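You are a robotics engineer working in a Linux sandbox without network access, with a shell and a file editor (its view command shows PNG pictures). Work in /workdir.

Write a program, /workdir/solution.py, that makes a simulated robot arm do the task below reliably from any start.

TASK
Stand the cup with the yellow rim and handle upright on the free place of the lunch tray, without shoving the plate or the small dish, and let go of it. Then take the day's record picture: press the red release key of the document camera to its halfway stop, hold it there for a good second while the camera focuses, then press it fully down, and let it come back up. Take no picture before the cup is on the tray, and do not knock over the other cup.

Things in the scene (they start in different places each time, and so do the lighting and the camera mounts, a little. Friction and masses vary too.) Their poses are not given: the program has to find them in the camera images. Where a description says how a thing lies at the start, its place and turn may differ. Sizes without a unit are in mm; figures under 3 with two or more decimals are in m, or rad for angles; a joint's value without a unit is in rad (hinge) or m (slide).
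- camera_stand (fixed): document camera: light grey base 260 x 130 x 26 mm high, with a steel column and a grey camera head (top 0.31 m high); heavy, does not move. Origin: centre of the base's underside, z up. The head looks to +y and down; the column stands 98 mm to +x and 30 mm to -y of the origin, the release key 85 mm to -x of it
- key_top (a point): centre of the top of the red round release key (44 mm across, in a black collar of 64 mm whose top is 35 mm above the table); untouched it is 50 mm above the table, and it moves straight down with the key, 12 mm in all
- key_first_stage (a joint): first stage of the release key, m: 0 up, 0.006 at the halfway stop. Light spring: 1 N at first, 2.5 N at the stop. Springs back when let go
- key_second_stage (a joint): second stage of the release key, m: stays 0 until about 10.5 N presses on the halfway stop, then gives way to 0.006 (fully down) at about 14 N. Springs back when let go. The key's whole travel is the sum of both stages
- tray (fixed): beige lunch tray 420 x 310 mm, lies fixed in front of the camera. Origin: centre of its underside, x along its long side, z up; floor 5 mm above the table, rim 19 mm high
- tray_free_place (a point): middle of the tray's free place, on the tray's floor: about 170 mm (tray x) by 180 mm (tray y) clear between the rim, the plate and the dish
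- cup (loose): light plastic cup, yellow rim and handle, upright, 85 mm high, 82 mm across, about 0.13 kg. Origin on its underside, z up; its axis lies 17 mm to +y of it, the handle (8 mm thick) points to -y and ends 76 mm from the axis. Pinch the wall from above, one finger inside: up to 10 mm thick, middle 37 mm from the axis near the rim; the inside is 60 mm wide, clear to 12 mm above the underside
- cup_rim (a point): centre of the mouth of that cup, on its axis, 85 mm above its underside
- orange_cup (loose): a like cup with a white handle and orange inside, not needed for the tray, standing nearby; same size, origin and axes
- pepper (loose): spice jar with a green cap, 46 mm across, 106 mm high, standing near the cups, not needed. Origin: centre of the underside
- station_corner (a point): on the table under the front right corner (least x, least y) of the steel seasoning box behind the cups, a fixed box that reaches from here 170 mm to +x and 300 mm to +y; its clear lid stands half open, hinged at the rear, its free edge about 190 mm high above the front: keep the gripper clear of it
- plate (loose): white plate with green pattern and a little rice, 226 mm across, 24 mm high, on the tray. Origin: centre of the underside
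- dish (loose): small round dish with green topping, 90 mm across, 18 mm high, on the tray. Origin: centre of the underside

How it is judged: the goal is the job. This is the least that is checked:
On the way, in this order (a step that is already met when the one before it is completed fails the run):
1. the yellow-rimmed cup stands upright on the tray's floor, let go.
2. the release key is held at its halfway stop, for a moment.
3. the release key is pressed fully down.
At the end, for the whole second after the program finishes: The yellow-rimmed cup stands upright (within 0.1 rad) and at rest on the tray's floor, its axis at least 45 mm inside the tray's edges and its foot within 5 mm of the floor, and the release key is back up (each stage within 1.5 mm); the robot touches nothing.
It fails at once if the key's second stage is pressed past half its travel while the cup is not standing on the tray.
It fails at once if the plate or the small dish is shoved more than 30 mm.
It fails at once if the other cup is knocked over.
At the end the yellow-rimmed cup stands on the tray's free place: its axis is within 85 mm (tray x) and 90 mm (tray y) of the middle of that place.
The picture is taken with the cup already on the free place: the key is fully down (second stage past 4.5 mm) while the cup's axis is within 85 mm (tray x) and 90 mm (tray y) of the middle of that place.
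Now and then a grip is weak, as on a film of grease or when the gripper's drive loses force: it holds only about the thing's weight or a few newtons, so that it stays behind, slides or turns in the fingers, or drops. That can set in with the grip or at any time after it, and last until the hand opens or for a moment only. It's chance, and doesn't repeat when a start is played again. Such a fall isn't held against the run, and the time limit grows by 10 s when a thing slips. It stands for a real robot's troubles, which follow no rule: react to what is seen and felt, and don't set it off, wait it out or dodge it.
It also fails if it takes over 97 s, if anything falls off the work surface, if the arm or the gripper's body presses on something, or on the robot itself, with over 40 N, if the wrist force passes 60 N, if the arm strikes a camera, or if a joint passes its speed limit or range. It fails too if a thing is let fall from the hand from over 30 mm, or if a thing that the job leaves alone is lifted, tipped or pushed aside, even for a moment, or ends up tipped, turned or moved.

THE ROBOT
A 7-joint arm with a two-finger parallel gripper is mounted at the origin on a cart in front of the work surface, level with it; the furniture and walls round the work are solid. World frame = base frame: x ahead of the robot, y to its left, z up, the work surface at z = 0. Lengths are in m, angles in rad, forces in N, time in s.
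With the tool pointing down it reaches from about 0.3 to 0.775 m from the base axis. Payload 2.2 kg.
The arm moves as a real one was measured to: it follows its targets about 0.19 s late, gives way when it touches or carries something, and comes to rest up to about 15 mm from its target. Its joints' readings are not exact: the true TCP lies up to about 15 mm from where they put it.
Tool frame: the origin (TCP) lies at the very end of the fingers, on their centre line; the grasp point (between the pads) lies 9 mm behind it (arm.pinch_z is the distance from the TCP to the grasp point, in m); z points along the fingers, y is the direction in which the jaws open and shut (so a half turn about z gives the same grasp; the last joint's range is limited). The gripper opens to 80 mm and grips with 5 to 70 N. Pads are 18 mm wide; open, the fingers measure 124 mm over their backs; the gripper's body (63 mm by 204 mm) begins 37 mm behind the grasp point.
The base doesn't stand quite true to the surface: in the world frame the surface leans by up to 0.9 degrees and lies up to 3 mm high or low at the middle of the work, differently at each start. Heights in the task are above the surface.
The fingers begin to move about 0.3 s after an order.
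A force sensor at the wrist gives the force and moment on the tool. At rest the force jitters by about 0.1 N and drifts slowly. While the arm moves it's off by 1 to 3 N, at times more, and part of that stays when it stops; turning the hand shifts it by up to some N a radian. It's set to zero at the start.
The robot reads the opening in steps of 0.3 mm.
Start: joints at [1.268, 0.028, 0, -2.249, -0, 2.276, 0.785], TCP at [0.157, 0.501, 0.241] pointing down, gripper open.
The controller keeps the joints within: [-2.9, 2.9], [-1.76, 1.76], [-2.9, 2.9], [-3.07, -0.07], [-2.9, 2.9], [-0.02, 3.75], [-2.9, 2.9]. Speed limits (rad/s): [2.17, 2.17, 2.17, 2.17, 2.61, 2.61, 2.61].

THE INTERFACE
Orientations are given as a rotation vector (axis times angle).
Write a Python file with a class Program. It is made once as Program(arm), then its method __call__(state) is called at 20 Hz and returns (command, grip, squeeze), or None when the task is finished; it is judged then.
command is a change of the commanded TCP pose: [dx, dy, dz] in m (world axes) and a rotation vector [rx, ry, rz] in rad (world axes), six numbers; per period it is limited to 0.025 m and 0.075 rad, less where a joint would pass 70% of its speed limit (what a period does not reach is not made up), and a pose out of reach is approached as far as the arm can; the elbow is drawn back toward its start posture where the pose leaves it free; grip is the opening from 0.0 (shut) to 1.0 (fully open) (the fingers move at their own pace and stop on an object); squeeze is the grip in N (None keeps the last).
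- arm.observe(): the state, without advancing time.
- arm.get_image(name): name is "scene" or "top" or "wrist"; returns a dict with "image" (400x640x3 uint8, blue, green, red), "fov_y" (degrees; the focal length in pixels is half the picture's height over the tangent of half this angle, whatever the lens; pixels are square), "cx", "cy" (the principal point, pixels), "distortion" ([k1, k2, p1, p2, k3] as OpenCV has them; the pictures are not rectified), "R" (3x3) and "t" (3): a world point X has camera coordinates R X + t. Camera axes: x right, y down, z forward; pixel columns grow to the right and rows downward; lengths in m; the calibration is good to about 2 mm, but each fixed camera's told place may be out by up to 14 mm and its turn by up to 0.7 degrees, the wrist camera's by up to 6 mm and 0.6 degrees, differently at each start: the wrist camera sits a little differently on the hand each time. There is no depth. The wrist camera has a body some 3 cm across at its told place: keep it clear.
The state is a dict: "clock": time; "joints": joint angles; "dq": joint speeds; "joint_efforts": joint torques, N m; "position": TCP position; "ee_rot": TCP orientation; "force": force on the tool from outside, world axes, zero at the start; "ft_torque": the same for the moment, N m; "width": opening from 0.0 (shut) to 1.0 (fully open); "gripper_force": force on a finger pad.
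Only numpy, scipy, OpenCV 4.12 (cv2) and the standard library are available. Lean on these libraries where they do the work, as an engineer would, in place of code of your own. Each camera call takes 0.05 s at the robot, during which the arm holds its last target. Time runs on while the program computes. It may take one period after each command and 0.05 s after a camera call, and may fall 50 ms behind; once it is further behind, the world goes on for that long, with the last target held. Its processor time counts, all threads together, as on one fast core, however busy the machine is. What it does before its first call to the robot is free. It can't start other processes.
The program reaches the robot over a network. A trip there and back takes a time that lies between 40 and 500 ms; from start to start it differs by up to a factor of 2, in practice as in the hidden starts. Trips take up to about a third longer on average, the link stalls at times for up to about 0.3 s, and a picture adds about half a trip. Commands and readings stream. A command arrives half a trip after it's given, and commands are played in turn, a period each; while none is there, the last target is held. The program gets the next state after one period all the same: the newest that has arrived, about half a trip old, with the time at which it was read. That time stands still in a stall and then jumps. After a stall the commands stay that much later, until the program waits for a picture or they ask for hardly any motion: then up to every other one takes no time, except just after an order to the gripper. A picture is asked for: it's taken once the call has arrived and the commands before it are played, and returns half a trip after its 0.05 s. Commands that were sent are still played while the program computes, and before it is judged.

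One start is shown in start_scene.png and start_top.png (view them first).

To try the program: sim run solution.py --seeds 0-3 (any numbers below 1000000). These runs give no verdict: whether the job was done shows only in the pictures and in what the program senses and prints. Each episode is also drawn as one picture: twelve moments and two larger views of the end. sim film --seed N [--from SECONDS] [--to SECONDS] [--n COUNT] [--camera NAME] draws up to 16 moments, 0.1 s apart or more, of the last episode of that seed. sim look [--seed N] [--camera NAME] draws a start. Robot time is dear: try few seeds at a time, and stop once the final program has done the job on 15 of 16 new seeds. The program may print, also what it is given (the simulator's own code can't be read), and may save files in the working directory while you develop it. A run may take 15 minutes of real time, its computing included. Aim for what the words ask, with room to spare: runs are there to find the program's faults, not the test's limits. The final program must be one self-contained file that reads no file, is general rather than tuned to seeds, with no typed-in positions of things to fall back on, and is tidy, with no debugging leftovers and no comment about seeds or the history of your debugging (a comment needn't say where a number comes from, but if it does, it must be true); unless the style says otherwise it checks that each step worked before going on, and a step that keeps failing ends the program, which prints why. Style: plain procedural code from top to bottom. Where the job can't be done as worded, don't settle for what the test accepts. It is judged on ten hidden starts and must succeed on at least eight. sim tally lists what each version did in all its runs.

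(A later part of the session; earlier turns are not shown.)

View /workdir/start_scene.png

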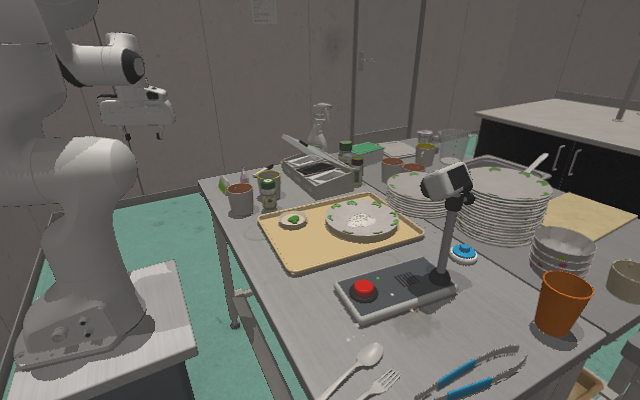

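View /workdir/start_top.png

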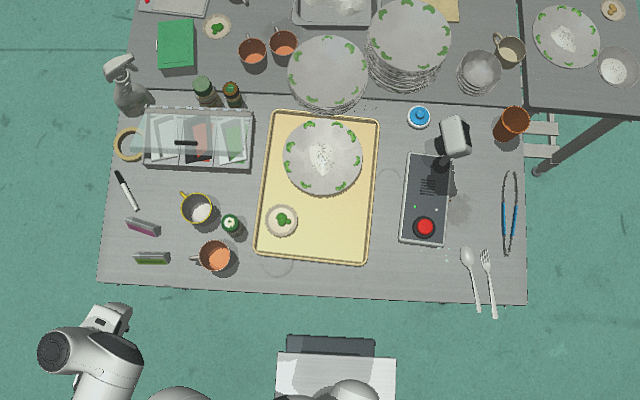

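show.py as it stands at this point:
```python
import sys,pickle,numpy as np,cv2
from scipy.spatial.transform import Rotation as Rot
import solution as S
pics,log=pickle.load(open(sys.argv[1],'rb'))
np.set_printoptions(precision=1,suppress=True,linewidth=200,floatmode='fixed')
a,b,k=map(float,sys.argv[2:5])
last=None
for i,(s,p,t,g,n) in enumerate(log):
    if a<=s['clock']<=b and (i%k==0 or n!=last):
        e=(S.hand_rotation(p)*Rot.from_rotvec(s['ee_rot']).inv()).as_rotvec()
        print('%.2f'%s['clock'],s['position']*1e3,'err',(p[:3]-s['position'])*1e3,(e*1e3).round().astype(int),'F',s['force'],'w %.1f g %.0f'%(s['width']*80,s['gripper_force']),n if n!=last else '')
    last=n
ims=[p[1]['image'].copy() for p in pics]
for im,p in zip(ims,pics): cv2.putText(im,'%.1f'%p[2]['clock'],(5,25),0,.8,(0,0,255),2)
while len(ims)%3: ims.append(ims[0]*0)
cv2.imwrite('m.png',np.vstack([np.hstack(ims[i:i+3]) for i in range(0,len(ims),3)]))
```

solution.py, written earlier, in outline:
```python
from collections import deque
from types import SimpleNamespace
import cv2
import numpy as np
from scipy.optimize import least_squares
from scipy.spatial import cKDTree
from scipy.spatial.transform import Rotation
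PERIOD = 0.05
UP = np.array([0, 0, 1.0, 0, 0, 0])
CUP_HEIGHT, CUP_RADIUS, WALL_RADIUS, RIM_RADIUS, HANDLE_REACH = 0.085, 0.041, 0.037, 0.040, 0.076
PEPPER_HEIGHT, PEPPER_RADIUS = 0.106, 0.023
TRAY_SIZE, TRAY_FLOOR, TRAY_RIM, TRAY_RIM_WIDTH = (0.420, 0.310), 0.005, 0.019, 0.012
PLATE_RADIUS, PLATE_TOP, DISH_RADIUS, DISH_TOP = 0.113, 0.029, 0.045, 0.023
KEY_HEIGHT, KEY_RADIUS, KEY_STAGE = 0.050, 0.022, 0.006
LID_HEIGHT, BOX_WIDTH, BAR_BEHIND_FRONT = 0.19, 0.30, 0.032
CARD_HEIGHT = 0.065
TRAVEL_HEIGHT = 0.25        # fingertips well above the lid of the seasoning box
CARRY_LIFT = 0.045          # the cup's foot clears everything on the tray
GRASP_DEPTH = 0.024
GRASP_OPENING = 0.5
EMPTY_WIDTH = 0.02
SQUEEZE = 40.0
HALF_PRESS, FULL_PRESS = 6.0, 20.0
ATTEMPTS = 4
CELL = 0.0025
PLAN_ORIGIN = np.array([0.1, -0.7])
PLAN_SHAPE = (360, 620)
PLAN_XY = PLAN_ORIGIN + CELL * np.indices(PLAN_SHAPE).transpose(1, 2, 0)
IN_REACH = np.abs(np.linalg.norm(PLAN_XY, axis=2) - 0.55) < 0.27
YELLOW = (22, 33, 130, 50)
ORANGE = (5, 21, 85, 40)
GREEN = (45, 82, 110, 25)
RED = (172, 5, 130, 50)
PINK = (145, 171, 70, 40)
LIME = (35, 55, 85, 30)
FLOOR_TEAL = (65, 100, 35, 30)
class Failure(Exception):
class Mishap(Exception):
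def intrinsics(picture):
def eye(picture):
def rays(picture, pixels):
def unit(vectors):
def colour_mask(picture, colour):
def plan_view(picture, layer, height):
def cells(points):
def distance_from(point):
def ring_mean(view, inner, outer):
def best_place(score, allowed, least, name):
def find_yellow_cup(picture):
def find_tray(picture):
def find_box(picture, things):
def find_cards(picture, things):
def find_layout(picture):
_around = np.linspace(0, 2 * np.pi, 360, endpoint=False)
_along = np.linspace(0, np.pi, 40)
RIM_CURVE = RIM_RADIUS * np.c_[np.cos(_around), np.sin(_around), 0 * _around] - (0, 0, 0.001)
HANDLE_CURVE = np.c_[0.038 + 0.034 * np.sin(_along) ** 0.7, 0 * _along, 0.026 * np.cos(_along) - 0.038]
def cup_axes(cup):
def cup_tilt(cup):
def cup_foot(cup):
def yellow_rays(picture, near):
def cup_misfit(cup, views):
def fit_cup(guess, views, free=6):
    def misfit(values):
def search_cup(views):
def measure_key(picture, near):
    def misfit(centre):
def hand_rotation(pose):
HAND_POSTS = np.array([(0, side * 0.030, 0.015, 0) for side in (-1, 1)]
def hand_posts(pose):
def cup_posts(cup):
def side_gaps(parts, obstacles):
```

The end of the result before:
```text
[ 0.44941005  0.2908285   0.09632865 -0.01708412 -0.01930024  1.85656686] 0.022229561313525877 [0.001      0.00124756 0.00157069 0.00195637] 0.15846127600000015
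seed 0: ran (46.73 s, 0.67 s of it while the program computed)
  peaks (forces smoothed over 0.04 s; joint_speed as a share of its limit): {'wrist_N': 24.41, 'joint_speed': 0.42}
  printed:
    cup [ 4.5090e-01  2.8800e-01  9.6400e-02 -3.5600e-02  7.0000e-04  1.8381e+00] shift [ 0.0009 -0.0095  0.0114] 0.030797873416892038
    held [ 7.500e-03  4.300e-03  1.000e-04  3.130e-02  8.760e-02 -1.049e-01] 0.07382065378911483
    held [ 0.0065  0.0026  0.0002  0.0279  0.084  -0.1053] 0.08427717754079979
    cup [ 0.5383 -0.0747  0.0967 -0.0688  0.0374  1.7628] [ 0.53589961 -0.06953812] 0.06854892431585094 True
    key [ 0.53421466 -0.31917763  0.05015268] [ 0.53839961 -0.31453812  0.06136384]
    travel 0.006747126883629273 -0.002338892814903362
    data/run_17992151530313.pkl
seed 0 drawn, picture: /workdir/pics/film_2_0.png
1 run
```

```bash
cd /workdir; python3 show.py data/run_17992151530313.pkl 0 100 5
```

View /workdir/m.png

View /workdir/pics/film_2_0.png

```text
0.00 [157.4 501.2 242.0] err [0.0 0.0 0.0] [-2  1  0] F [0.0 0.0 0.0] w 80.0 g 0 look/hold
0.12 [157.4 501.2 242.0] err [ 0.0 -0.0  0.0] [-2  1  0] F [ 0.1 -0.1  0.1] w 80.0 g 0 
0.22 [157.4 501.2 242.0] err [-0.0  0.0 -0.0] [-2  1  0] F [-0.0  0.1 -0.0] w 80.0 g 0 locate_cup/rise/move
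1.02 [157.4 501.2 242.0] err [-0.0  0.0  0.0] [-2  1  0] F [-0.1 -0.2 -0.1] w 80.0 g 0 
1.25 [157.4 501.2 242.0] err [ 1.2 -1.0  0.0] [-2  1  0] F [-0.0  0.0 -0.1] w 80.0 g 0 locate_cup/move
1.48 [157.4 501.3 242.0] err [ 24.7 -21.1   1.0] [-2  1  0] F [-0.1 -0.0  0.1] w 80.0 g 0 
1.75 [159.1 500.7 242.0] err [ 68.8 -59.7   2.7] [-2  1  3] F [-0.3  0.5 -0.4] w 80.0 g 0 
1.98 [179.1 490.4 240.2] err [ 95.7 -89.6   6.4] [ 3 -1 10] F [-0.4  0.4 -0.2] w 80.0 g 0 
2.27 [228.1 453.3 240.4] err [ 93.7 -92.7   8.0] [ 8 -6 15] F [-0.3  0.6  0.4] w 80.0 g 0 
2.48 [270.7 415.8 243.4] err [ 86.4 -85.3   6.4] [ 6 -8 17] F [-0.2 -0.2 -0.4] w 80.0 g 0 
2.70 [309.7 378.8 246.2] err [ 54.5 -54.4   3.8] [ 2 -7 15] F [-0.2  0.6 -0.7] w 80.0 g 0 locate_cup/look/hold
2.75 [318.5 370.4 246.9] err [ 45.6 -45.9   3.1] [ 1 -7 14] F [ 0.2  0.7 -0.6] w 80.0 g 0 
2.98 [352.6 337.1 249.3] err [ 11.5 -12.6   0.7] [-4 -4 12] F [ 0.8 -0.6  0.0] w 80.0 g 0 
3.06 [359.9 329.5 249.8] err [ 5.6 -5.4  0.2] [-5 -4 11] F [ 1.0 -0.6  0.2] w 80.0 g 0 locate_cup/move
3.73 [362.6 324.7 250.1] err [21.6 -6.5 -0.1] [-4 -3  0] F [-0.6  0.1 -0.1] w 80.0 g 0 
3.97 [363.1 324.1 250.2] err [ 66.8 -20.3  -0.2] [-4 -3  0] F [-0.5  0.3 -0.3] w 80.0 g 0 
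4.23 [375.7 313.5 252.1] err [ 74.3 -16.0  -2.1] [-7  1 -4] F [-0.9 -0.3  0.0] w 80.0 g 0 
4.28 [382.3 310.1 253.4] err [ 67.7 -12.6  -3.4] [-9  5 -4] F [-1.0  0.3 -0.2] w 80.0 g 0 locate_cup/look/hold
4.48 [417.7 295.2 256.8] err [32.3  2.3 -6.8] [-9 21 -5] F [ 0.3  0.1 -0.0] w 80.0 g 0 
4.62 [436.5 289.1 255.3] err [13.2  8.1 -5.5] [-3 28  1] F [ 0.8 -0.6  0.0] w 80.0 g 0 move_cup/grasp_cup/move
5.34 [446.6 294.1 250.2] err [ 1.8  2.0 -1.2] [ 6 28 29] F [-0.1 -0.1  0.1] w 80.0 g 0 
5.62 [446.7 294.0 250.3] err [-6.1 -4.8 -6.3] [  3  29 233] F [-0.2  0.1  0.1] w 80.0 g 0 
5.84 [446.1 294.0 249.9] err [-15.9 -14.0 -12.6] [  1  27 470] F [ 0.2 -0.1 -0.1] w 79.2 g 0 
6.13 [443.7 290.5 245.5] err [-22.4 -18.4 -13.8] [  7  17 503] F [-0.7  0.0  0.2] w 52.8 g 0 
6.38 [435.5 282.3 234.6] err [-16.9 -12.5  -5.5] [ 24  -5 311] F [-0.7 -0.1 -0.1] w 40.2 g 0 
6.62 [426.5 274.4 228.9] err [ -7.8  -4.6 -17.9] [ 27 -22  98] F [-1.2  0.2 -0.0] w 40.0 g 0 
6.88 [420.9 270.5 227.0] err [ -2.2  -0.7 -51.1] [ 20 -23   2] F [-1.2 -0.2  0.4] w 40.0 g 0 
7.12 [417.6 269.4 217.8] err [  1.0   0.4 -72.4] [  9 -15 -12] F [-1.3  0.2  0.9] w 40.0 g 0 
7.38 [414.0 267.9 188.2] err [  4.7   1.9 -51.8] [ -2  -5 -15] F [-0.7 -0.1  0.2] w 40.0 g 0 move_cup/grasp_cup/hold
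7.62 [412.9 267.3 154.7] err [  5.8   2.5 -18.3] [ -3  -4 -14] F [-1.2 -0.1 -0.7] w 40.0 g 0 
7.67 [413.0 267.2 148.9] err [  5.7   2.6 -12.6] [ -2  -4 -14] F [-1.6 -0.1 -0.7] w 40.0 g 0 move_cup/grasp_cup/look/hold
7.88 [413.3 267.0 138.9] err [ 5.4  2.8 -2.5] [  0  -6 -12] F [-1.0 -0.3 -0.0] w 40.0 g 0 
8.03 [413.6 266.9 138.6] err [ 5.1  2.9 -2.6] [ -1  -6 -12] F [-1.0 -0.3  0.2] w 40.0 g 0 move_cup/grasp_cup/move
8.64 [414.5 267.1 139.0] err [ 4.1  3.2 -4.6] [ -4  -4 -10] F [-1.2 -0.2  0.2] w 40.0 g 0 
8.91 [414.5 267.1 139.0] err [  3.5   5.2 -14.7] [ -4  -4 -10] F [-1.1 -0.3  0.2] w 40.0 g 0 
9.14 [414.6 267.7 138.7] err [  2.8   6.3 -22.7] [ -5  -3 -11] F [-1.1 -0.1  0.5] w 40.0 g 0 
9.41 [414.7 269.7 130.5] err [  2.7   4.6 -17.3] [ -6   0 -15] F [-1.4 -0.1  0.6] w 40.0 g 0 
9.63 [414.4 271.2 120.2] err [  2.9   3.0 -16.2] [ -3  -1 -18] F [-0.9 -0.2 -0.2] w 40.0 g 0 
9.88 [415.8 272.2 116.5] err [  1.6   2.0 -24.7] [ -3  -2 -17] F [-1.1 -0.2  0.2] w 40.0 g 0 
10.15 [416.7 272.5 110.3] err [  0.7   1.8 -30.7] [ -3   0 -13] F [-0.9  0.3  0.1] w 40.0 g 0 
10.41 [416.9 272.6  97.7] err [  0.5   1.6 -25.7] [ -2   0 -10] F [-1.5  0.1  0.2] w 40.0 g 0 
10.53 [417.0 272.8  91.3] err [  0.3   1.4 -20.3] [-1  0 -8] F [-1.0 -0.2  0.1] w 40.0 g 0 move_cup/grasp_cup/hold
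10.65 [417.2 273.0  85.7] err [  0.2   1.2 -14.7] [-1  0 -6] F [-0.8 -0.4  0.4] w 40.0 g 0 
10.89 [417.5 273.5  76.5] err [-0.1  0.7 -5.5] [ 1 -1 -4] F [-1.0 -0.2  0.1] w 40.0 g 0 
11.15 [418.1 274.3  73.9] err [-0.8 -0.1 -2.9] [ 1 -2 -1] F [-1.2 -0.1 -0.4] w 40.0 g 0 move_cup/grasp_cup/set_grip/hold
11.40 [418.4 274.9  74.2] err [-1.1 -0.6 -3.2] [ 0 -2  1] F [-1.4 -0.3  0.1] w 40.0 g 0 
11.66 [418.3 275.1  74.2] err [-1.0 -0.8 -3.2] [-1 -2  2] F [-1.3 -0.2 -0.0] w 40.0 g 0 
11.89 [418.3 275.1  74.2] err [-0.9 -0.9 -3.2] [-1 -3  3] F [-0.9 -0.3 -0.3] w 29.9 g 0 
12.16 [418.4 275.3  74.3] err [-1.0 -1.1 -3.3] [-2 -2  3] F [-2.9  1.1  4.9] w 4.5 g 40 
12.32 [420.7 278.4  76.4] err [-3.3 -4.2 -4.9] [-8  5  3] F [-2.8 -0.4  4.1] w 3.8 g 40 move_cup/move
12.36 [420.7 278.4  76.4] err [-3.4 -4.2 -4.0] [-8  5  3] F [-3.1 -0.8  3.8] w 3.8 g 40 
12.62 [420.8 278.3  76.4] err [-3.4 -4.1  7.1] [-9  5  3] F [-2.8 -0.5  4.0] w 3.8 g 40 
12.91 [420.8 278.3  76.4] err [-3.4 -4.0 18.3] [-9  4  4] F [-3.0 -0.6  4.1] w 3.8 g 40 
13.05 [421.3 278.4  76.9] err [-3.9 -4.1 19.1] [-10   5   4] F [-0.9  0.4  0.5] w 3.8 g 40 move_cup/look_at_held_cup/look/hold
13.15 [421.9 278.7  78.2] err [-4.5 -4.4 17.8] [-11   7   4] F [-0.7 -0.0 -0.9] w 3.8 g 40 
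13.41 [423.1 278.8  84.1] err [-5.8 -4.5 12.6] [-13   9   6] F [-1.3 -0.2 -1.5] w 3.8 g 40 move_cup/move
14.12 [422.6 278.3  87.8] err [-5.3 -4.0 23.1] [-12   6   6] F [-1.0 -0.3 -1.4] w 3.8 g 40 
14.35 [422.3 278.1  88.2] err [-4.9 -3.8 50.3] [-11   4   6] F [-1.1 -0.1 -1.7] w 3.8 g 40 
14.62 [421.3 277.9  99.8] err [-4.0 -3.7 66.3] [-8 -2  6] F [-1.1 -0.4 -2.1] w 3.8 g 40 
14.88 [420.2 277.9 129.6] err [-2.9 -3.7 50.7] [-8 -7  4] F [-1.0 -0.6 -2.0] w 3.8 g 40 
15.11 [418.9 277.2 156.7] err [-6.5 -8.2 19.5] [-9 -6  2] F [-1.3  0.3 -1.0] w 3.8 g 40 
15.34 [417.7 276.2 173.6] err [-16.7 -26.1 -20.0] [-10  -3   1] F [-1.4 -0.2 -1.4] w 3.8 g 40 
15.62 [413.3 271.2 173.5] err [-19.9 -46.0 -46.3] [-3 -9  1] F [ 0.2  0.2 -0.5] w 3.8 g 40 
15.87 [400.3 253.4 153.5] err [ -9.4 -60.7 -37.5] [ 11 -22  11] F [-0.8  0.8 -1.6] w 3.8 g 40 
16.12 [389.0 227.0 129.8] err [  5.5 -71.3 -13.8] [ 14 -18  23] F [-0.9  0.0 -1.2] w 3.8 g 40 
16.36 [385.9 196.0 114.0] err [ 17.0 -76.5   2.1] [ 16 -18  23] F [-1.0 -0.4 -1.9] w 3.8 g 40 
16.62 [392.9 155.6 110.1] err [ 21.7 -71.3   5.9] [ 15 -16  21] F [-1.2  0.1 -2.0] w 3.8 g 40 
16.88 [401.7 118.7 111.6] err [ 27.0 -68.8   4.4] [ 11 -11  14] F [-0.8 -0.3 -1.2] w 3.8 g 40 
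17.09 [410.5  88.2 112.8] err [ 34.2 -71.8   3.2] [10 -6  7] F [-0.8 -0.2 -0.8] w 3.8 g 40 
17.35 [420.1  51.1 114.8] err [ 42.0 -67.5   1.2] [ 9  1 -3] F [-1.2 -0.3 -2.1] w 3.8 g 40 
17.62 [436.1  14.7 121.5] err [ 44.7 -63.3  -5.4] [ 4 22 -8] F [-1.1  0.5 -2.0] w 3.8 g 40 
17.88 [454.3 -16.9 123.2] err [ 43.1 -58.5  -7.2] [ 3 37 -9] F [-0.9  0.2 -1.9] w 3.8 g 40 
18.10 [471.7 -44.9 122.7] err [ 30.7 -38.4  -6.6] [ 4 36 -8] F [-1.6 -0.3 -1.6] w 3.8 g 40 move_cup/look_at_held_cup/look/hold
18.38 [491.9 -76.4 121.2] err [10.4 -6.9 -5.2] [ 8 27 -5] F [-0.7 -0.2 -0.7] w 3.8 g 40 
18.38 [491.9 -76.4 121.2] err [10.4 -6.9 -5.6] [ 8 27 -5] F [-0.7 -0.2 -0.7] w 3.8 g 40 move_cup/set_down/move
19.13 [503.9 -84.1 114.6] err [-1.5  0.8 -3.4] [ 4  7 -8] F [-0.8 -0.3 -1.5] w 3.8 g 40 
19.39 [503.9 -84.2 114.6] err [ -1.6   0.9 -12.4] [ 4  7 -8] F [-1.0 -0.1 -1.3] w 3.8 g 40 
19.49 [503.7 -83.9 113.9] err [ -1.3   0.6 -12.2] [ 3  6 -8] F [-0.7 -0.3 -1.2] w 3.8 g 40 move_cup/set_down/hold
19.63 [502.4 -83.5 110.8] err [-0.1  0.2 -9.1] [ 1  0 -8] F [-1.0  0.4 -1.1] w 3.8 g 40 
19.73 [501.2 -83.4 107.3] err [ 1.1  0.1 -6.1] [-1 -6 -8] F [-1.2 -0.1 -1.1] w 3.8 g 40 move_cup/set_down/push_down
19.86 [500.4 -83.3 103.6] err [ 2.0  0.0 -3.5] [ -2 -13  -8] F [-1.2 -0.3 -1.6] w 3.8 g 40 
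20.13 [500.7 -83.1 101.1] err [ 1.6 -0.2 -3.8] [ -5 -16  -7] F [-1.1  0.0 -1.2] w 3.8 g 40 
20.39 [500.8 -82.8 100.6] err [ 1.6 -0.5 -6.0] [ -8 -16  -6] F [-1.0 -0.2 -1.1] w 3.8 g 40 
20.62 [500.2 -82.6  98.5] err [ 2.2 -0.7 -6.7] [-11 -19  -6] F [-0.8 -0.0 -1.5] w 3.8 g 40 
20.89 [500.7 -82.5  95.6] err [ 1.6 -0.7 -6.6] [-12 -16  -5] F [-1.1 -0.4 -1.4] w 3.8 g 40 
21.14 [501.5 -82.6  92.9] err [ 0.8 -0.7 -6.6] [-12 -12  -5] F [-1.2  0.1 -1.1] w 3.8 g 40 
21.37 [502.2 -82.6  90.4] err [ 0.1 -0.6 -6.7] [-12  -8  -5] F [-1.2  0.1 -1.1] w 3.8 g 40 
21.64 [502.9 -82.6  87.3] err [-0.5 -0.7 -6.4] [-12  -4  -2] F [-1.1  0.2 -1.7] w 3.8 g 40 
21.88 [503.2 -82.7  84.8] err [-0.9 -0.6 -6.8] [-10  -2  -1] F [-1.1 -0.0 -1.0] w 3.8 g 40 
22.11 [503.3 -82.9  82.4] err [-1.0 -0.4 -7.0] [-7 -1  0] F [-1.0 -0.1 -1.4] w 3.8 g 40 
22.39 [503.6 -83.3  79.9] err [-1.3  0.0 -7.3] [-4  1  1] F [-1.5  0.0 -0.0] w 3.8 g 40 
22.63 [503.9 -83.3  79.9] err [-1.6 -0.0 -9.0] [-3  2  1] F [-1.5  0.0  0.0] w 3.8 g 40 
22.86 [504.3 -83.6  79.2] err [-1.9  0.4 -9.7] [-1  4  1] F [-1.5  0.2  1.3] w 3.8 g 40 
23.09 [504.7 -84.0  78.6] err [-2.4  0.7 -9.5] [0 7 1] F [-2.0 -0.2  2.4] w 3.8 g 40 move_cup/set_down/set_grip/hold
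23.13 [504.8 -84.0  78.6] err [-2.4  0.7 -9.5] [0 7 1] F [-2.0 -0.2  2.7] w 3.8 g 40 
23.39 [505.1 -84.2  78.1] err [-2.7  0.9 -9.0] [1 8 1] F [-2.4 -0.1  3.1] w 3.8 g 40 
23.62 [505.2 -84.3  77.9] err [-2.9  1.0 -8.8] [1 9 1] F [-2.6 -0.2  3.5] w 3.8 g 40 
23.84 [505.2 -84.3  77.8] err [-2.9  1.1 -8.7] [1 9 1] F [-1.2 -0.3  1.2] w 4.3 g 8 
24.06 [504.0 -83.7  73.5] err [-1.6  0.4 -4.4] [1 5 1] F [-1.1 -0.1 -0.5] w 22.6 g 0 
24.38 [503.6 -83.5  71.8] err [-1.2  0.2 -2.7] [1 3 1] F [-0.9 -0.2 -0.1] w 40.0 g 0 
24.49 [503.6 -83.5  71.8] err [-1.2  0.3 -1.2] [1 3 1] F [-0.7 -0.2  0.1] w 40.0 g 0 locate_cup/rise/move
24.63 [503.6 -83.5  71.8] err [-1.2  0.3 12.7] [1 3 1] F [-1.0 -0.1 -0.1] w 40.0 g 0 
24.89 [503.6 -83.5  71.8] err [-1.2  0.3 65.4] [1 3 1] F [-0.8 -0.1 -0.0] w 40.0 g 0 
25.14 [504.0 -83.6  72.1] err [ -1.6   0.3 125.5] [1 4 1] F [-1.2 -0.4 -0.1] w 40.0 g 0 
25.39 [510.2 -84.2  88.0] err [ -7.8   0.9 140.4] [ 4 19  0] F [-1.3 -0.2 -1.4] w 40.0 g 0 
25.49 [512.4 -84.0 107.0] err [ -9.1   1.2 123.6] [ 2 18 -1] F [-0.3  0.4 -0.9] w 40.0 g 0 locate_cup/move
25.64 [515.0 -83.9 145.9] err [-3.3  4.4 89.7] [-2 18 -1] F [-1.3  0.0 -0.4] w 40.0 g 0 
25.78 [515.0 -83.7 184.0] err [18.1 13.0 64.3] [-4 21 -2] F [-0.9  0.5  0.7] w 40.0 g 0 
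26.01 [511.5 -83.1 222.8] err [24.4 13.5 27.2] [-6 28 -2] F [-1.7 -0.2  1.3] w 40.0 g 0 locate_cup/look/hold
26.14 [510.1 -82.4 229.1] err [25.8 12.8 20.9] [-6 29 -1] F [-1.2 -0.5 -0.0] w 40.0 g 0 
26.38 [516.0 -76.1 237.6] err [18.7  5.9 12.4] [-7 25 -1] F [-1.1 -0.9 -0.0] w 40.0 g 0 locate_cup/move
27.24 [530.5 -69.8 249.9] err [-20.3 -14.2   0.1] [-4 12  0] F [-1.2  0.1 -0.0] w 40.0 g 0 
27.50 [530.0 -69.9 249.7] err [-60.3 -36.9   0.3] [-4 10  0] F [-0.9  0.4  0.1] w 40.0 g 0 
27.73 [519.7 -80.8 245.9] err [-62.2 -32.9   4.1] [ 1 -4 13] F [-0.2  0.4 -0.2] w 40.0 g 0 locate_cup/look/hold
27.99 [ 482.8 -107.8  245.0] err [-25.3  -6.0   5.0] [  1 -21  25] F [-1.4 -0.6 -0.1] w 40.0 g 0 
28.11 [ 470.6 -113.3  247.0] err [-12.6  -1.7   2.8] [  1 -21  23] F [-1.6 -0.6 -0.0] w 40.0 g 0 press_key/move
29.20 [ 459.0 -113.5  250.1] err [  4.0 -14.1  -2.7] [  0 -18  -9] F [-0.8 -0.1  0.1] w 40.0 g 0 
29.44 [ 459.0 -113.5  250.1] err [ 22.6 -61.3 -11.5] [ -1 -18 -99] F [-0.9  0.0 -0.2] w 40.0 g 0 
29.73 [ 457.5 -122.8  250.2] err [  45.9 -107.5  -21.9] [  -2  -15 -185] F [-1.6  1.2 -0.3] w 35.2 g 0 
29.94 [ 464.6 -157.9  248.9] err [  60.7 -127.8  -30.9] [   3   -3 -226] F [-1.0  1.1 -0.2] w 14.6 g 0 
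30.15 [ 479.6 -206.3  241.9] err [  67.5 -134.9  -34.3] [  13   -3 -254] F [-1.8 -0.2  0.5] w 0.5 g 0 
30.48 [ 509.9 -278.6  226.4] err [  53.5 -103.9  -41.9] [  25    2 -222] F [-0.8 -1.1 -0.1] w 0.5 g 0 
30.73 [ 529.2 -313.4  215.2] err [ 34.2 -69.1 -76.1] [  30    9 -160] F [-1.5  1.3  0.2] w 0.5 g 0 
30.89 [ 542.4 -343.4  211.3] err [ 21.0 -39.1 -81.3] [ 29  12 -99] F [-1.1  0.4  0.4] w 0.5 g 0 press_key/look/hold
30.96 [ 548.0 -357.4  208.5] err [ 15.4 -25.1 -78.5] [ 29  12 -74] F [-0.7 -1.0  2.3] w 0.5 g 0 
31.23 [ 556.0 -378.0  158.4] err [  7.4  -4.6 -28.4] [ 11 -14 -37] F [ 0.1  0.5 -0.7] w 0.5 g 0 
31.24 [ 556.2 -377.8  156.6] err [  7.0  -4.1 -26.9] [ 10 -15 -36] F [-0.1  0.5 -0.9] w 0.5 g 0 press_key/move
32.03 [ 565.8 -376.6  129.2] err [-6.6  3.2 -4.3] [ -2 -11 -21] F [-0.4  0.1  0.2] w 0.5 g 0 
32.28 [ 566.0 -376.2  129.2] err [-17.2  25.3 -16.6] [ -2 -11 -20] F [-0.2  0.1  0.0] w 0.5 g 0 
32.54 [ 565.9 -371.7  125.7] err [-27.4  43.3 -25.5] [ -9 -12 -14] F [-0.4 -0.2  0.9] w 0.5 g 0 
32.77 [ 561.3 -357.1  108.7] err [-27.1  37.9 -13.6] [-15  -8  -8] F [0.1 0.0 0.3] w 0.5 g 0 
33.04 [ 549.5 -333.0   91.5] err [-15.3  13.8  -0.7] [-21  -4  -1] F [-0.4  0.4 -0.5] w 0.5 g 0 
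33.28 [ 541.6 -320.8   88.0] err [-7.4  1.6 -7.9] [-22  -2   3] F [-0.3  0.9 -0.1] w 0.5 g 0 
33.53 [ 537.9 -319.0   88.8] err [ -3.7  -0.2 -19.3] [-18   1   5] F [-0.5  0.1  0.5] w 0.5 g 0 
33.77 [ 534.2 -317.7   83.7] err [ -0.0  -1.5 -18.6] [-12   2   6] F [ 0.0  0.1 -0.1] w 0.5 g 0 
33.82 [ 533.3 -317.2   82.4] err [  0.9  -2.0 -17.2] [-11   2   6] F [0.1 0.0 0.5] w 0.5 g 0 press_key/hold
34.04 [ 530.5 -315.6   75.7] err [  3.7  -3.6 -10.5] [-6  1  5] F [-0.2 -0.0  0.4] w 0.5 g 0 
34.27 [ 529.8 -315.3   70.1] err [ 4.4 -3.9 -5.0] [-3  0  3] F [-0.3  0.1 -0.0] w 0.5 g 0 
34.39 [ 529.8 -315.3   69.3] err [ 4.4 -3.9 -4.8] [-1 -1  3] F [-0.4  0.0  0.1] w 0.5 g 0 press_key/push_down
34.39 [ 529.8 -315.3   69.3] err [ 4.4 -3.9 -6.0] [-1 -1  3] F [-0.4  0.0  0.1] w 0.5 g 0 
34.77 [ 530.0 -315.4   69.4] err [ 4.3 -3.8 -9.0] [ 1 -2  1] F [-0.3  0.2  0.1] w 0.5 g 0 
35.01 [ 529.9 -315.6   69.3] err [  4.3  -3.6 -12.0] [ 2 -2  0] F [-0.2  0.0  0.1] w 0.5 g 0 
35.29 [ 529.7 -315.8   67.3] err [  4.5  -3.3 -13.0] [ 2 -1  0] F [-0.8  0.1  0.3] w 0.5 g 0 
35.52 [ 529.4 -315.9   64.2] err [  4.9  -3.3 -12.8] [ 2 -1  0] F [-0.4 -0.1  0.3] w 0.5 g 0 
35.76 [ 529.9 -316.4   61.6] err [  4.3  -2.8 -13.2] [ 1 -1 -1] F [-0.2  0.2  0.1] w 0.5 g 0 
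36.04 [ 531.0 -317.3   58.3] err [  3.2  -1.9 -13.0] [ 1 -1 -1] F [-0.5  0.2  0.5] w 0.5 g 0 
36.29 [ 532.1 -318.0   55.3] err [  2.1  -1.2 -13.0] [ 1 -1  0] F [-0.4  0.2 -0.0] w 0.5 g 0 
36.54 [ 532.6 -318.3   52.7] err [  1.7  -0.9 -13.4] [ 0 -2  0] F [-1.4  0.7  0.9] w 0.5 g 0 
36.77 [ 532.6 -318.3   51.0] err [  1.6  -0.8 -14.5] [-1 -3  0] F [-1.8  0.8  1.5] w 0.5 g 1 
37.04 [ 532.6 -318.3   48.5] err [  1.6  -0.8 -14.3] [-2 -4  0] F [-1.9  0.9  2.0] w 0.5 g 1 
37.24 [ 532.7 -318.4   48.0] err [  1.5  -0.8 -14.6] [-2 -4  0] F [-3.6  1.9  4.8] w 0.5 g 2 press_key/hold
37.29 [ 532.7 -318.4   47.9] err [  1.5  -0.8 -14.6] [-2 -4  0] F [-3.6  2.0  5.1] w 0.5 g 2 
37.53 [ 532.7 -318.4   47.9] err [  1.5  -0.8 -14.5] [-2 -4  0] F [-3.4  1.9  6.0] w 0.5 g 3 
37.73 [ 532.7 -318.4   47.8] err [  1.6  -0.8 -14.5] [-2 -4  0] F [-3.5  1.9  6.4] w 0.5 g 3 
38.03 [ 532.7 -318.4   47.8] err [  1.6  -0.8 -14.5] [-2 -4  0] F [-3.3  1.9  6.4] w 0.5 g 3 
38.27 [ 532.7 -318.4   47.8] err [  1.6  -0.8 -14.5] [-2 -4  0] F [-3.5  1.8  6.5] w 0.5 g 3 
38.52 [ 532.7 -318.4   47.8] err [  1.6  -0.8 -14.5] [-2 -4  0] F [-3.5  1.8  6.7] w 0.5 g 3 
38.77 [ 532.7 -318.4   47.8] err [  1.6  -0.8 -14.5] [-2 -4  0] F [-3.4  1.8  6.8] w 0.5 g 3 
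39.03 [ 532.7 -318.4   47.8] err [  1.6  -0.8 -14.5] [-2 -4  0] F [-3.4  1.8  6.7] w 0.5 g 3 
39.21 [ 532.7 -318.4   47.8] err [  1.6  -0.8 -15.1] [-2 -4  0] F [-3.5  1.9  6.9] w 0.5 g 3 press_key/push_down
39.27 [ 532.7 -318.4   47.8] err [  1.6  -0.8 -15.7] [-2 -4  0] F [-3.5  2.0  6.8] w 0.5 g 3 
39.53 [ 532.7 -318.4   47.8] err [  1.6  -0.8 -18.7] [-2 -4  0] F [-3.5  1.8  6.8] w 0.5 g 3 
39.77 [ 532.7 -318.4   47.8] err [  1.6  -0.7 -21.6] [-2 -4  0] F [-3.9  2.2  8.1] w 0.5 g 4 
40.04 [ 532.7 -318.5   47.7] err [  1.5  -0.7 -24.5] [-1 -4  0] F [-4.6  2.6  9.9] w 0.5 g 5 
40.28 [ 532.7 -318.4   46.8] err [  1.5  -0.7 -26.7] [-1 -4  0] F [-4.6  2.9 10.5] w 0.5 g 5 
40.53 [ 532.7 -318.4   45.1] err [  1.5  -0.8 -28.0] [-1 -3  0] F [-4.6  2.9 11.4] w 0.5 g 6 
40.79 [ 532.7 -318.4   43.7] err [  1.5  -0.8 -29.6] [ 0 -2  0] F [-5.0  3.2 12.3] w 0.5 g 6 
41.02 [ 532.7 -318.4   42.3] err [  1.5  -0.8 -31.2] [ 0 -2  0] F [-5.3  3.2 13.1] w 0.5 g 6 
41.28 [ 532.7 -318.4   41.4] err [  1.5  -0.7 -33.2] [ 0 -2  0] F [-6.3  3.8 15.1] w 0.5 g 8 
41.54 [ 532.7 -318.4   41.3] err [  1.5  -0.8 -36.1] [ 0 -2  0] F [-6.3  3.9 16.7] w 0.5 g 8 
41.79 [ 532.7 -318.4   41.2] err [  1.5  -0.7 -38.1] [ 0 -2  0] F [-7.1  4.4 18.4] w 0.5 g 9 
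42.04 [ 532.7 -318.5   41.1] err [  1.5  -0.7 -39.0] [ 0 -2  0] F [-7.4  4.7 19.9] w 0.5 g 10 
42.12 [ 532.7 -318.5   41.1] err [  1.5  -0.7 -39.1] [ 1 -2  0] F [-7.6  4.8 20.5] w 0.5 g 10 press_key/hold
42.29 [ 532.7 -318.5   41.1] err [  1.5  -0.7 -39.1] [ 1 -2  0] F [-7.8  4.9 21.1] w 0.5 g 10 
42.52 [ 532.7 -318.5   41.1] err [  1.5  -0.7 -39.1] [ 1 -2  0] F [-8.0  4.9 21.4] w 0.5 g 11 
42.73 [ 532.7 -318.5   41.1] err [  1.5  -0.7 -38.6] [ 1 -2  0] F [-8.1  5.0 21.4] w 0.5 g 11 press_key/move
42.77 [ 532.7 -318.5   41.1] err [  1.5  -0.7 -37.6] [ 1 -2  0] F [-7.9  5.0 21.4] w 0.5 g 11 
43.02 [ 532.7 -318.5   41.1] err [  1.5  -0.7 -25.6] [ 1 -2  0] F [-7.9  4.7 21.3] w 0.5 g 11 
43.27 [ 532.7 -318.5   41.0] err [ 1.5 -0.7 -6.2] [ 1 -2  0] F [-8.5  5.2 22.5] w 0.5 g 11 
43.53 [ 532.9 -318.6   41.1] err [ 1.3 -0.6 13.0] [ 1 -1  0] F [-9.5  5.7 21.3] w 0.5 g 11 
43.73 [ 533.1 -318.6   41.5] err [ 1.2 -0.5 31.9] [ 1 -1  0] F [-9.4  5.8 14.6] w 0.5 g 7 
44.03 [ 534.3 -319.5   48.3] err [-0.1  0.3 44.5] [2 2 1] F [-2.1  0.3  1.9] w 0.5 g 1 
44.28 [ 540.6 -322.9   55.6] err [-6.4  3.7 51.6] [10 17  1] F [-0.2  0.5 -0.5] w 0.5 g 0 
44.48 [ 543.6 -324.3   63.8] err [-9.4  5.1 46.3] [14 25  0] F [-0.5  0.7 -0.4] w 0.5 g 0 press_key/hold
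44.52 [ 544.1 -324.5   67.3] err [-9.8  5.3 42.9] [15 26  0] F [ 0.0  0.5 -0.4] w 0.5 g 0 
44.79 [ 545.4 -325.0   87.8] err [-11.2   5.9  22.3] [13 26  0] F [-0.3 -0.1  0.0] w 0.5 g 0 
45.03 [ 544.9 -324.9   95.4] err [-10.7   5.7  14.8] [11 23  1] F [-0.4  0.2  0.6] w 0.5 g 0 
45.08 [ 544.7 -324.8   95.4] err [-10.5   5.6  14.8] [10 22  1] F [-0.4 -0.1  0.1] w 0.5 g 0
```

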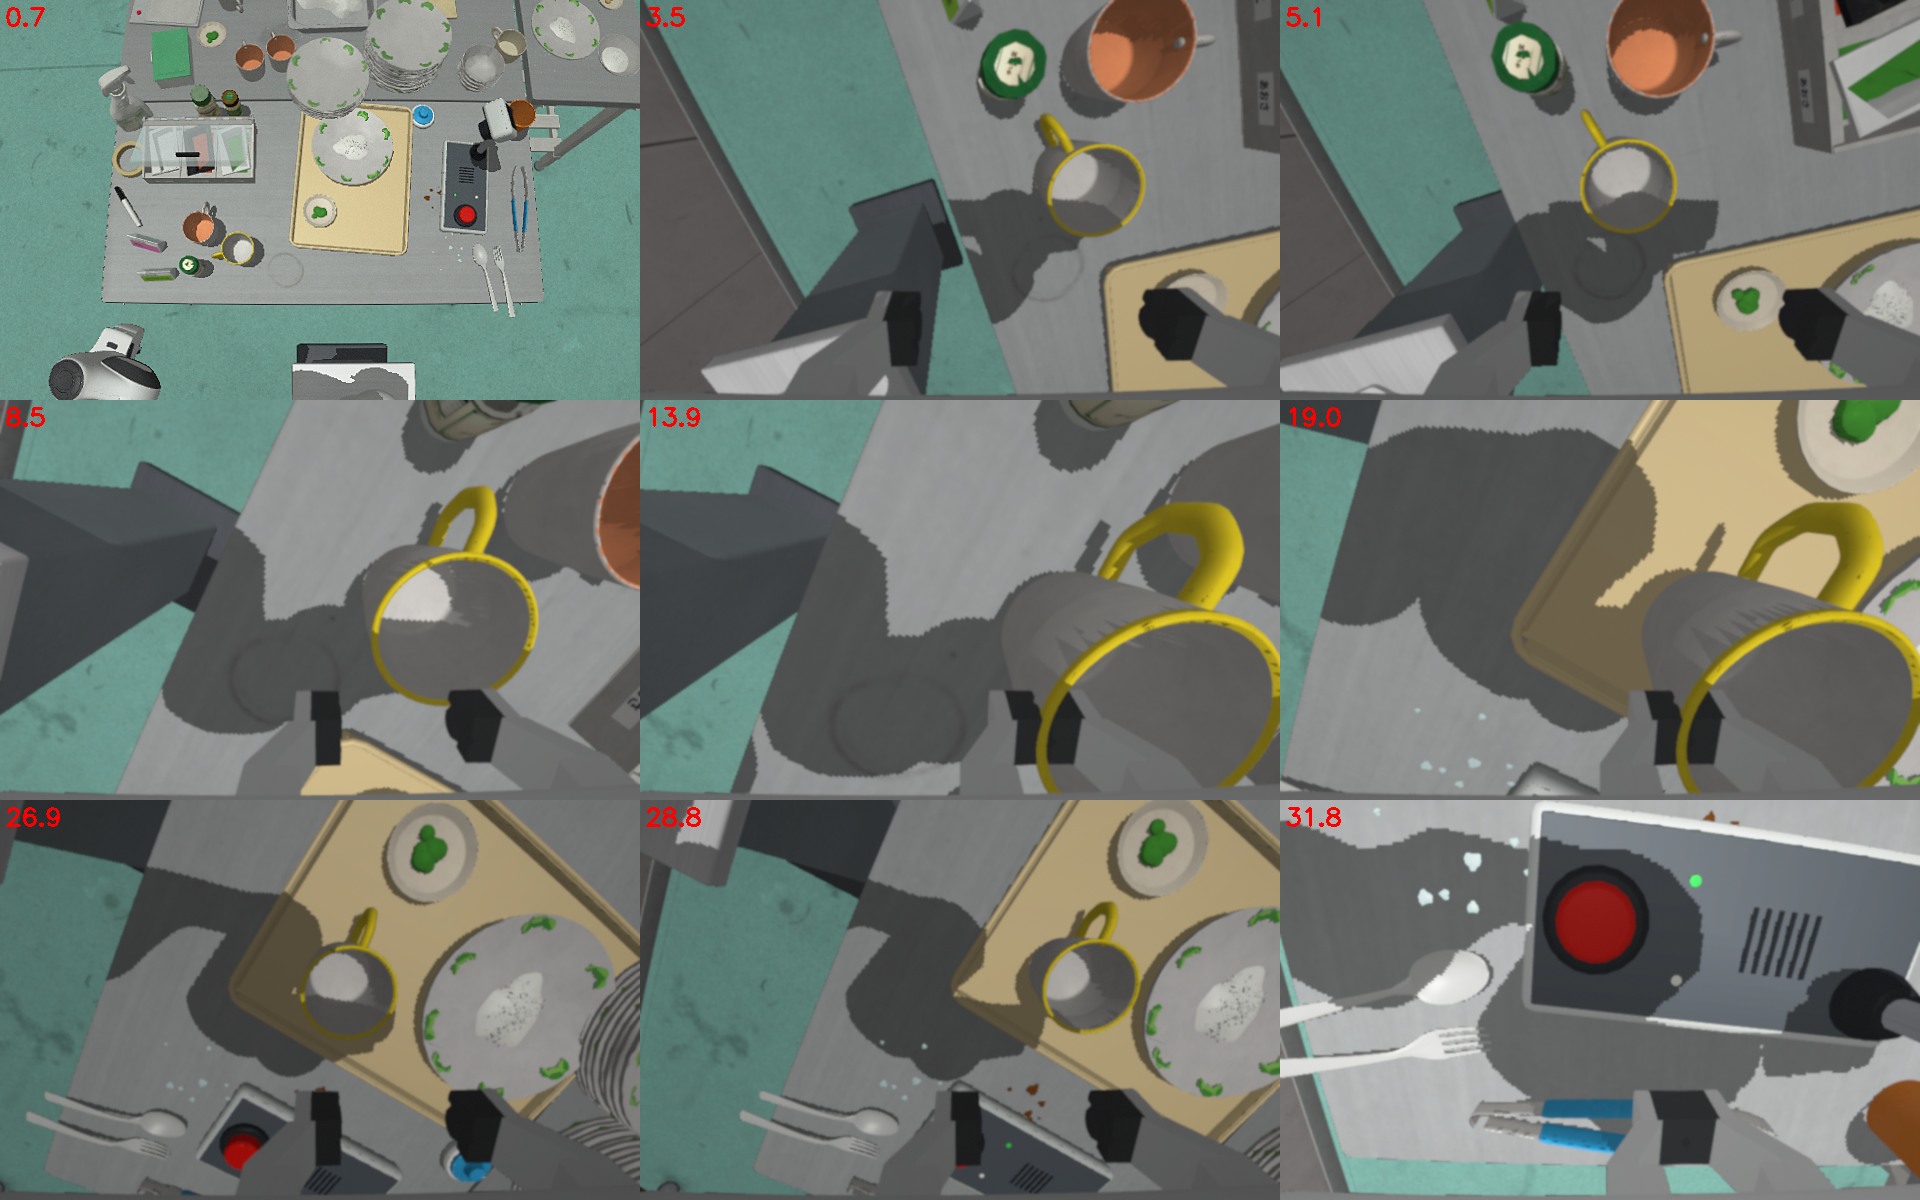

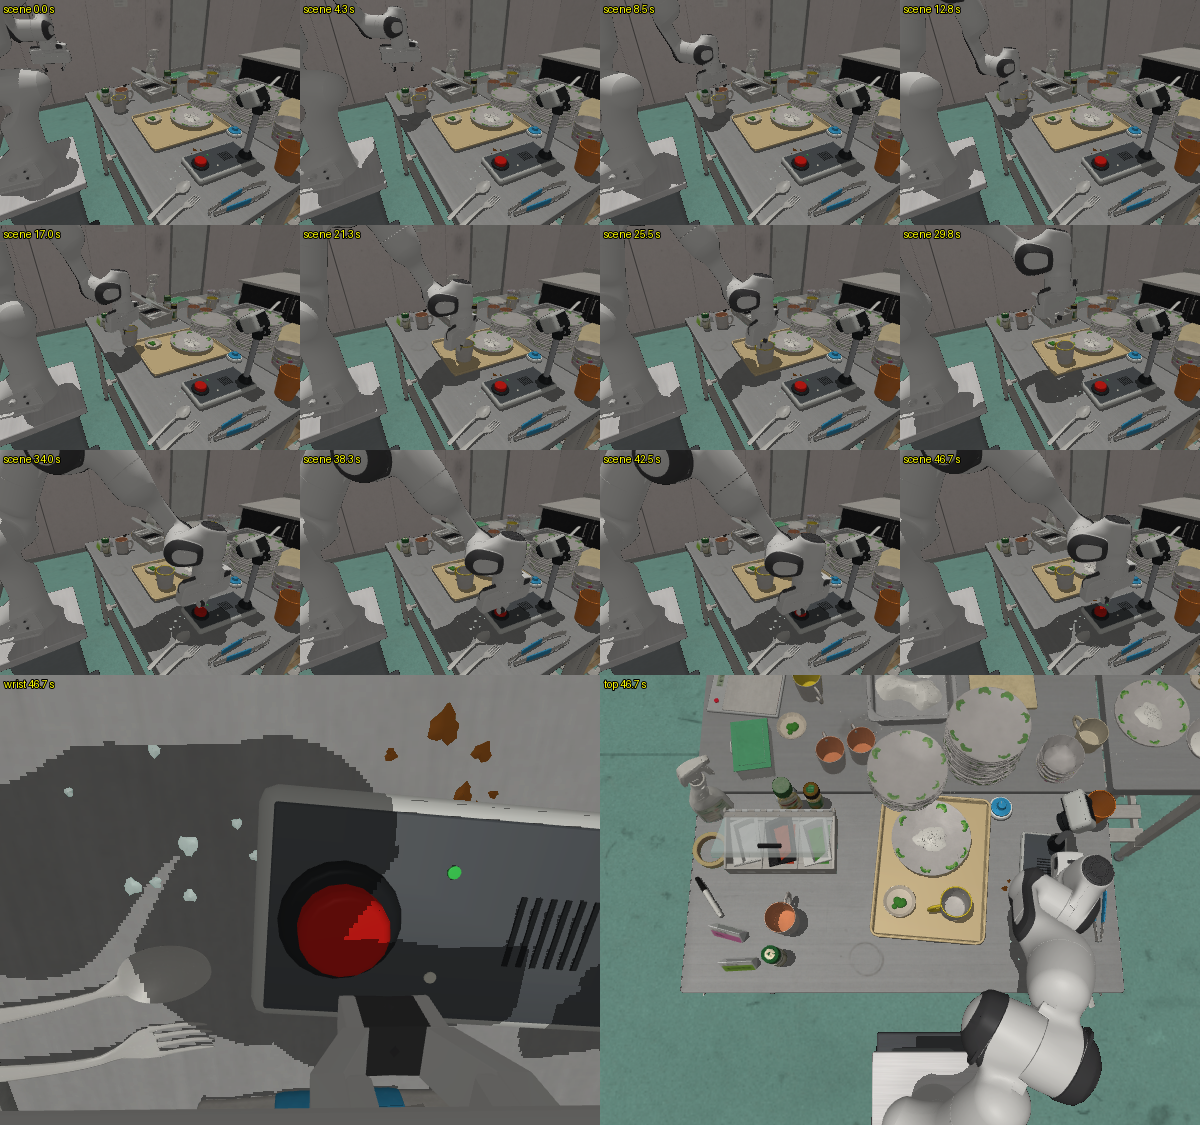

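```bash
cd /workdir; cat > t_fit.py <<'E'
import sys,pickle,numpy as np,cv2
from scipy.spatial.transform import Rotation as Rot
import solution as S
np.set_printoptions(precision=4,suppress=True,linewidth=200)
pics,log=pickle.load(open('data/run_17992151530313.pkl','rb'))
c0=np.array([.4509,.288,.0964,0,0,1.838]);c1=np.array([.538,-.0747,.0967,0,0,1.76])
ims=[]
for i,g in ((1,c0),(2,c0),(3,c0),(4,c0+[0,0,.015,0,0,0]),(5,c1+[0,0,.04,0,0,0]),(6,c1),(7,c1)):
    p=pics[i][1];v=[S.yellow_rays(p,g[:3])]
    c,e=S.fit_cup(g,v);c,e=S.fit_cup(c,v);st=pics[i][2];R=Rot.from_rotvec(st['ee_rot'])
    print(i,c[:3],S.cup_axes(c)[:,2],e,'in hand',R.inv().apply(c[:3]-st['position']),R.inv().apply(S.cup_axes(c)[:,2]),np.abs(st['dq']).max())
    im=cv2.resize(p['image'],None,fx=3,fy=3)
    P=np.vstack([S.RIM_CURVE[::4],S.HANDLE_CURVE])@S.cup_axes(c).T+c[:3]
    uv=cv2.projectPoints(P,cv2.Rodrigues(p['R'])[0],p['t'],*S.intrinsics(p))[0][:,0]*3+1
    for a in uv: cv2.circle(im,tuple(np.rint(a).astype(int).tolist()),1,(0,0,255),-1)
    m=np.clip(uv.mean(0).astype(int),(300,300),(1620,900)); ims.append(im[m[1]-300:m[1]+300,m[0]-300:m[0]+300])
ims[3]=cv2.resize(im*0,(600,600)) if 0 else ims[3]
ims.append(ims[0]*0)
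cv2.imwrite('m.png',np.vstack([np.hstack(ims[:4]),np.hstack(ims[4:])]))
E
python3 t_fit.py
```

View /workdir/m.png

```text
1 [0.4503 0.2902 0.0985] [-0.0208 -0.0192  0.9996] 1.0 in hand [-0.0073  0.0947  0.1511] [-0.0212 -0.0183 -0.9996] 0.046795630218817545
2 [0.4508 0.2867 0.0961] [-0.0034  0.0194  0.9998] 1.0 in hand [-0.006   0.0023  0.1543] [ 0.0203  0.0202 -0.9996] 0.042929884199377225
3 [0.4496 0.2924 0.0951] [-0.0228  0.0234  0.9995] 1.0 in hand [0.0041 0.0434 0.0438] [ 0.0367 -0.0101 -0.9993] 0.012855248182251082
4 [0.4592 0.2964 0.1066] [0.0454 0.056  0.9974] 0.995 in hand [-0.0018  0.0408 -0.0183] [ 0.0342  0.0782 -0.9964] 0.007628460609073408
5 [ 0.5388 -0.0666  0.1335] [0.0405 0.0754 0.9963] 0.9975 in hand [-0.0028  0.0391 -0.0186] [ 0.0374  0.0773 -0.9963] 0.031766545719889086
6 [ 0.5389 -0.0746  0.1   ] [0.0021 0.0623 0.9981] 1.0 in hand [-0.0079  0.0026  0.15  ] [ 0.0505  0.0472 -0.9976] 0.026184624946915955
7 [ 0.5366 -0.0745  0.0975] [-0.0073  0.0194  0.9998] 1.0 in hand [-0.0039  0.0892  0.1512] [ 0.0289 -0.0126 -0.9995] 0.003361671228096956
```

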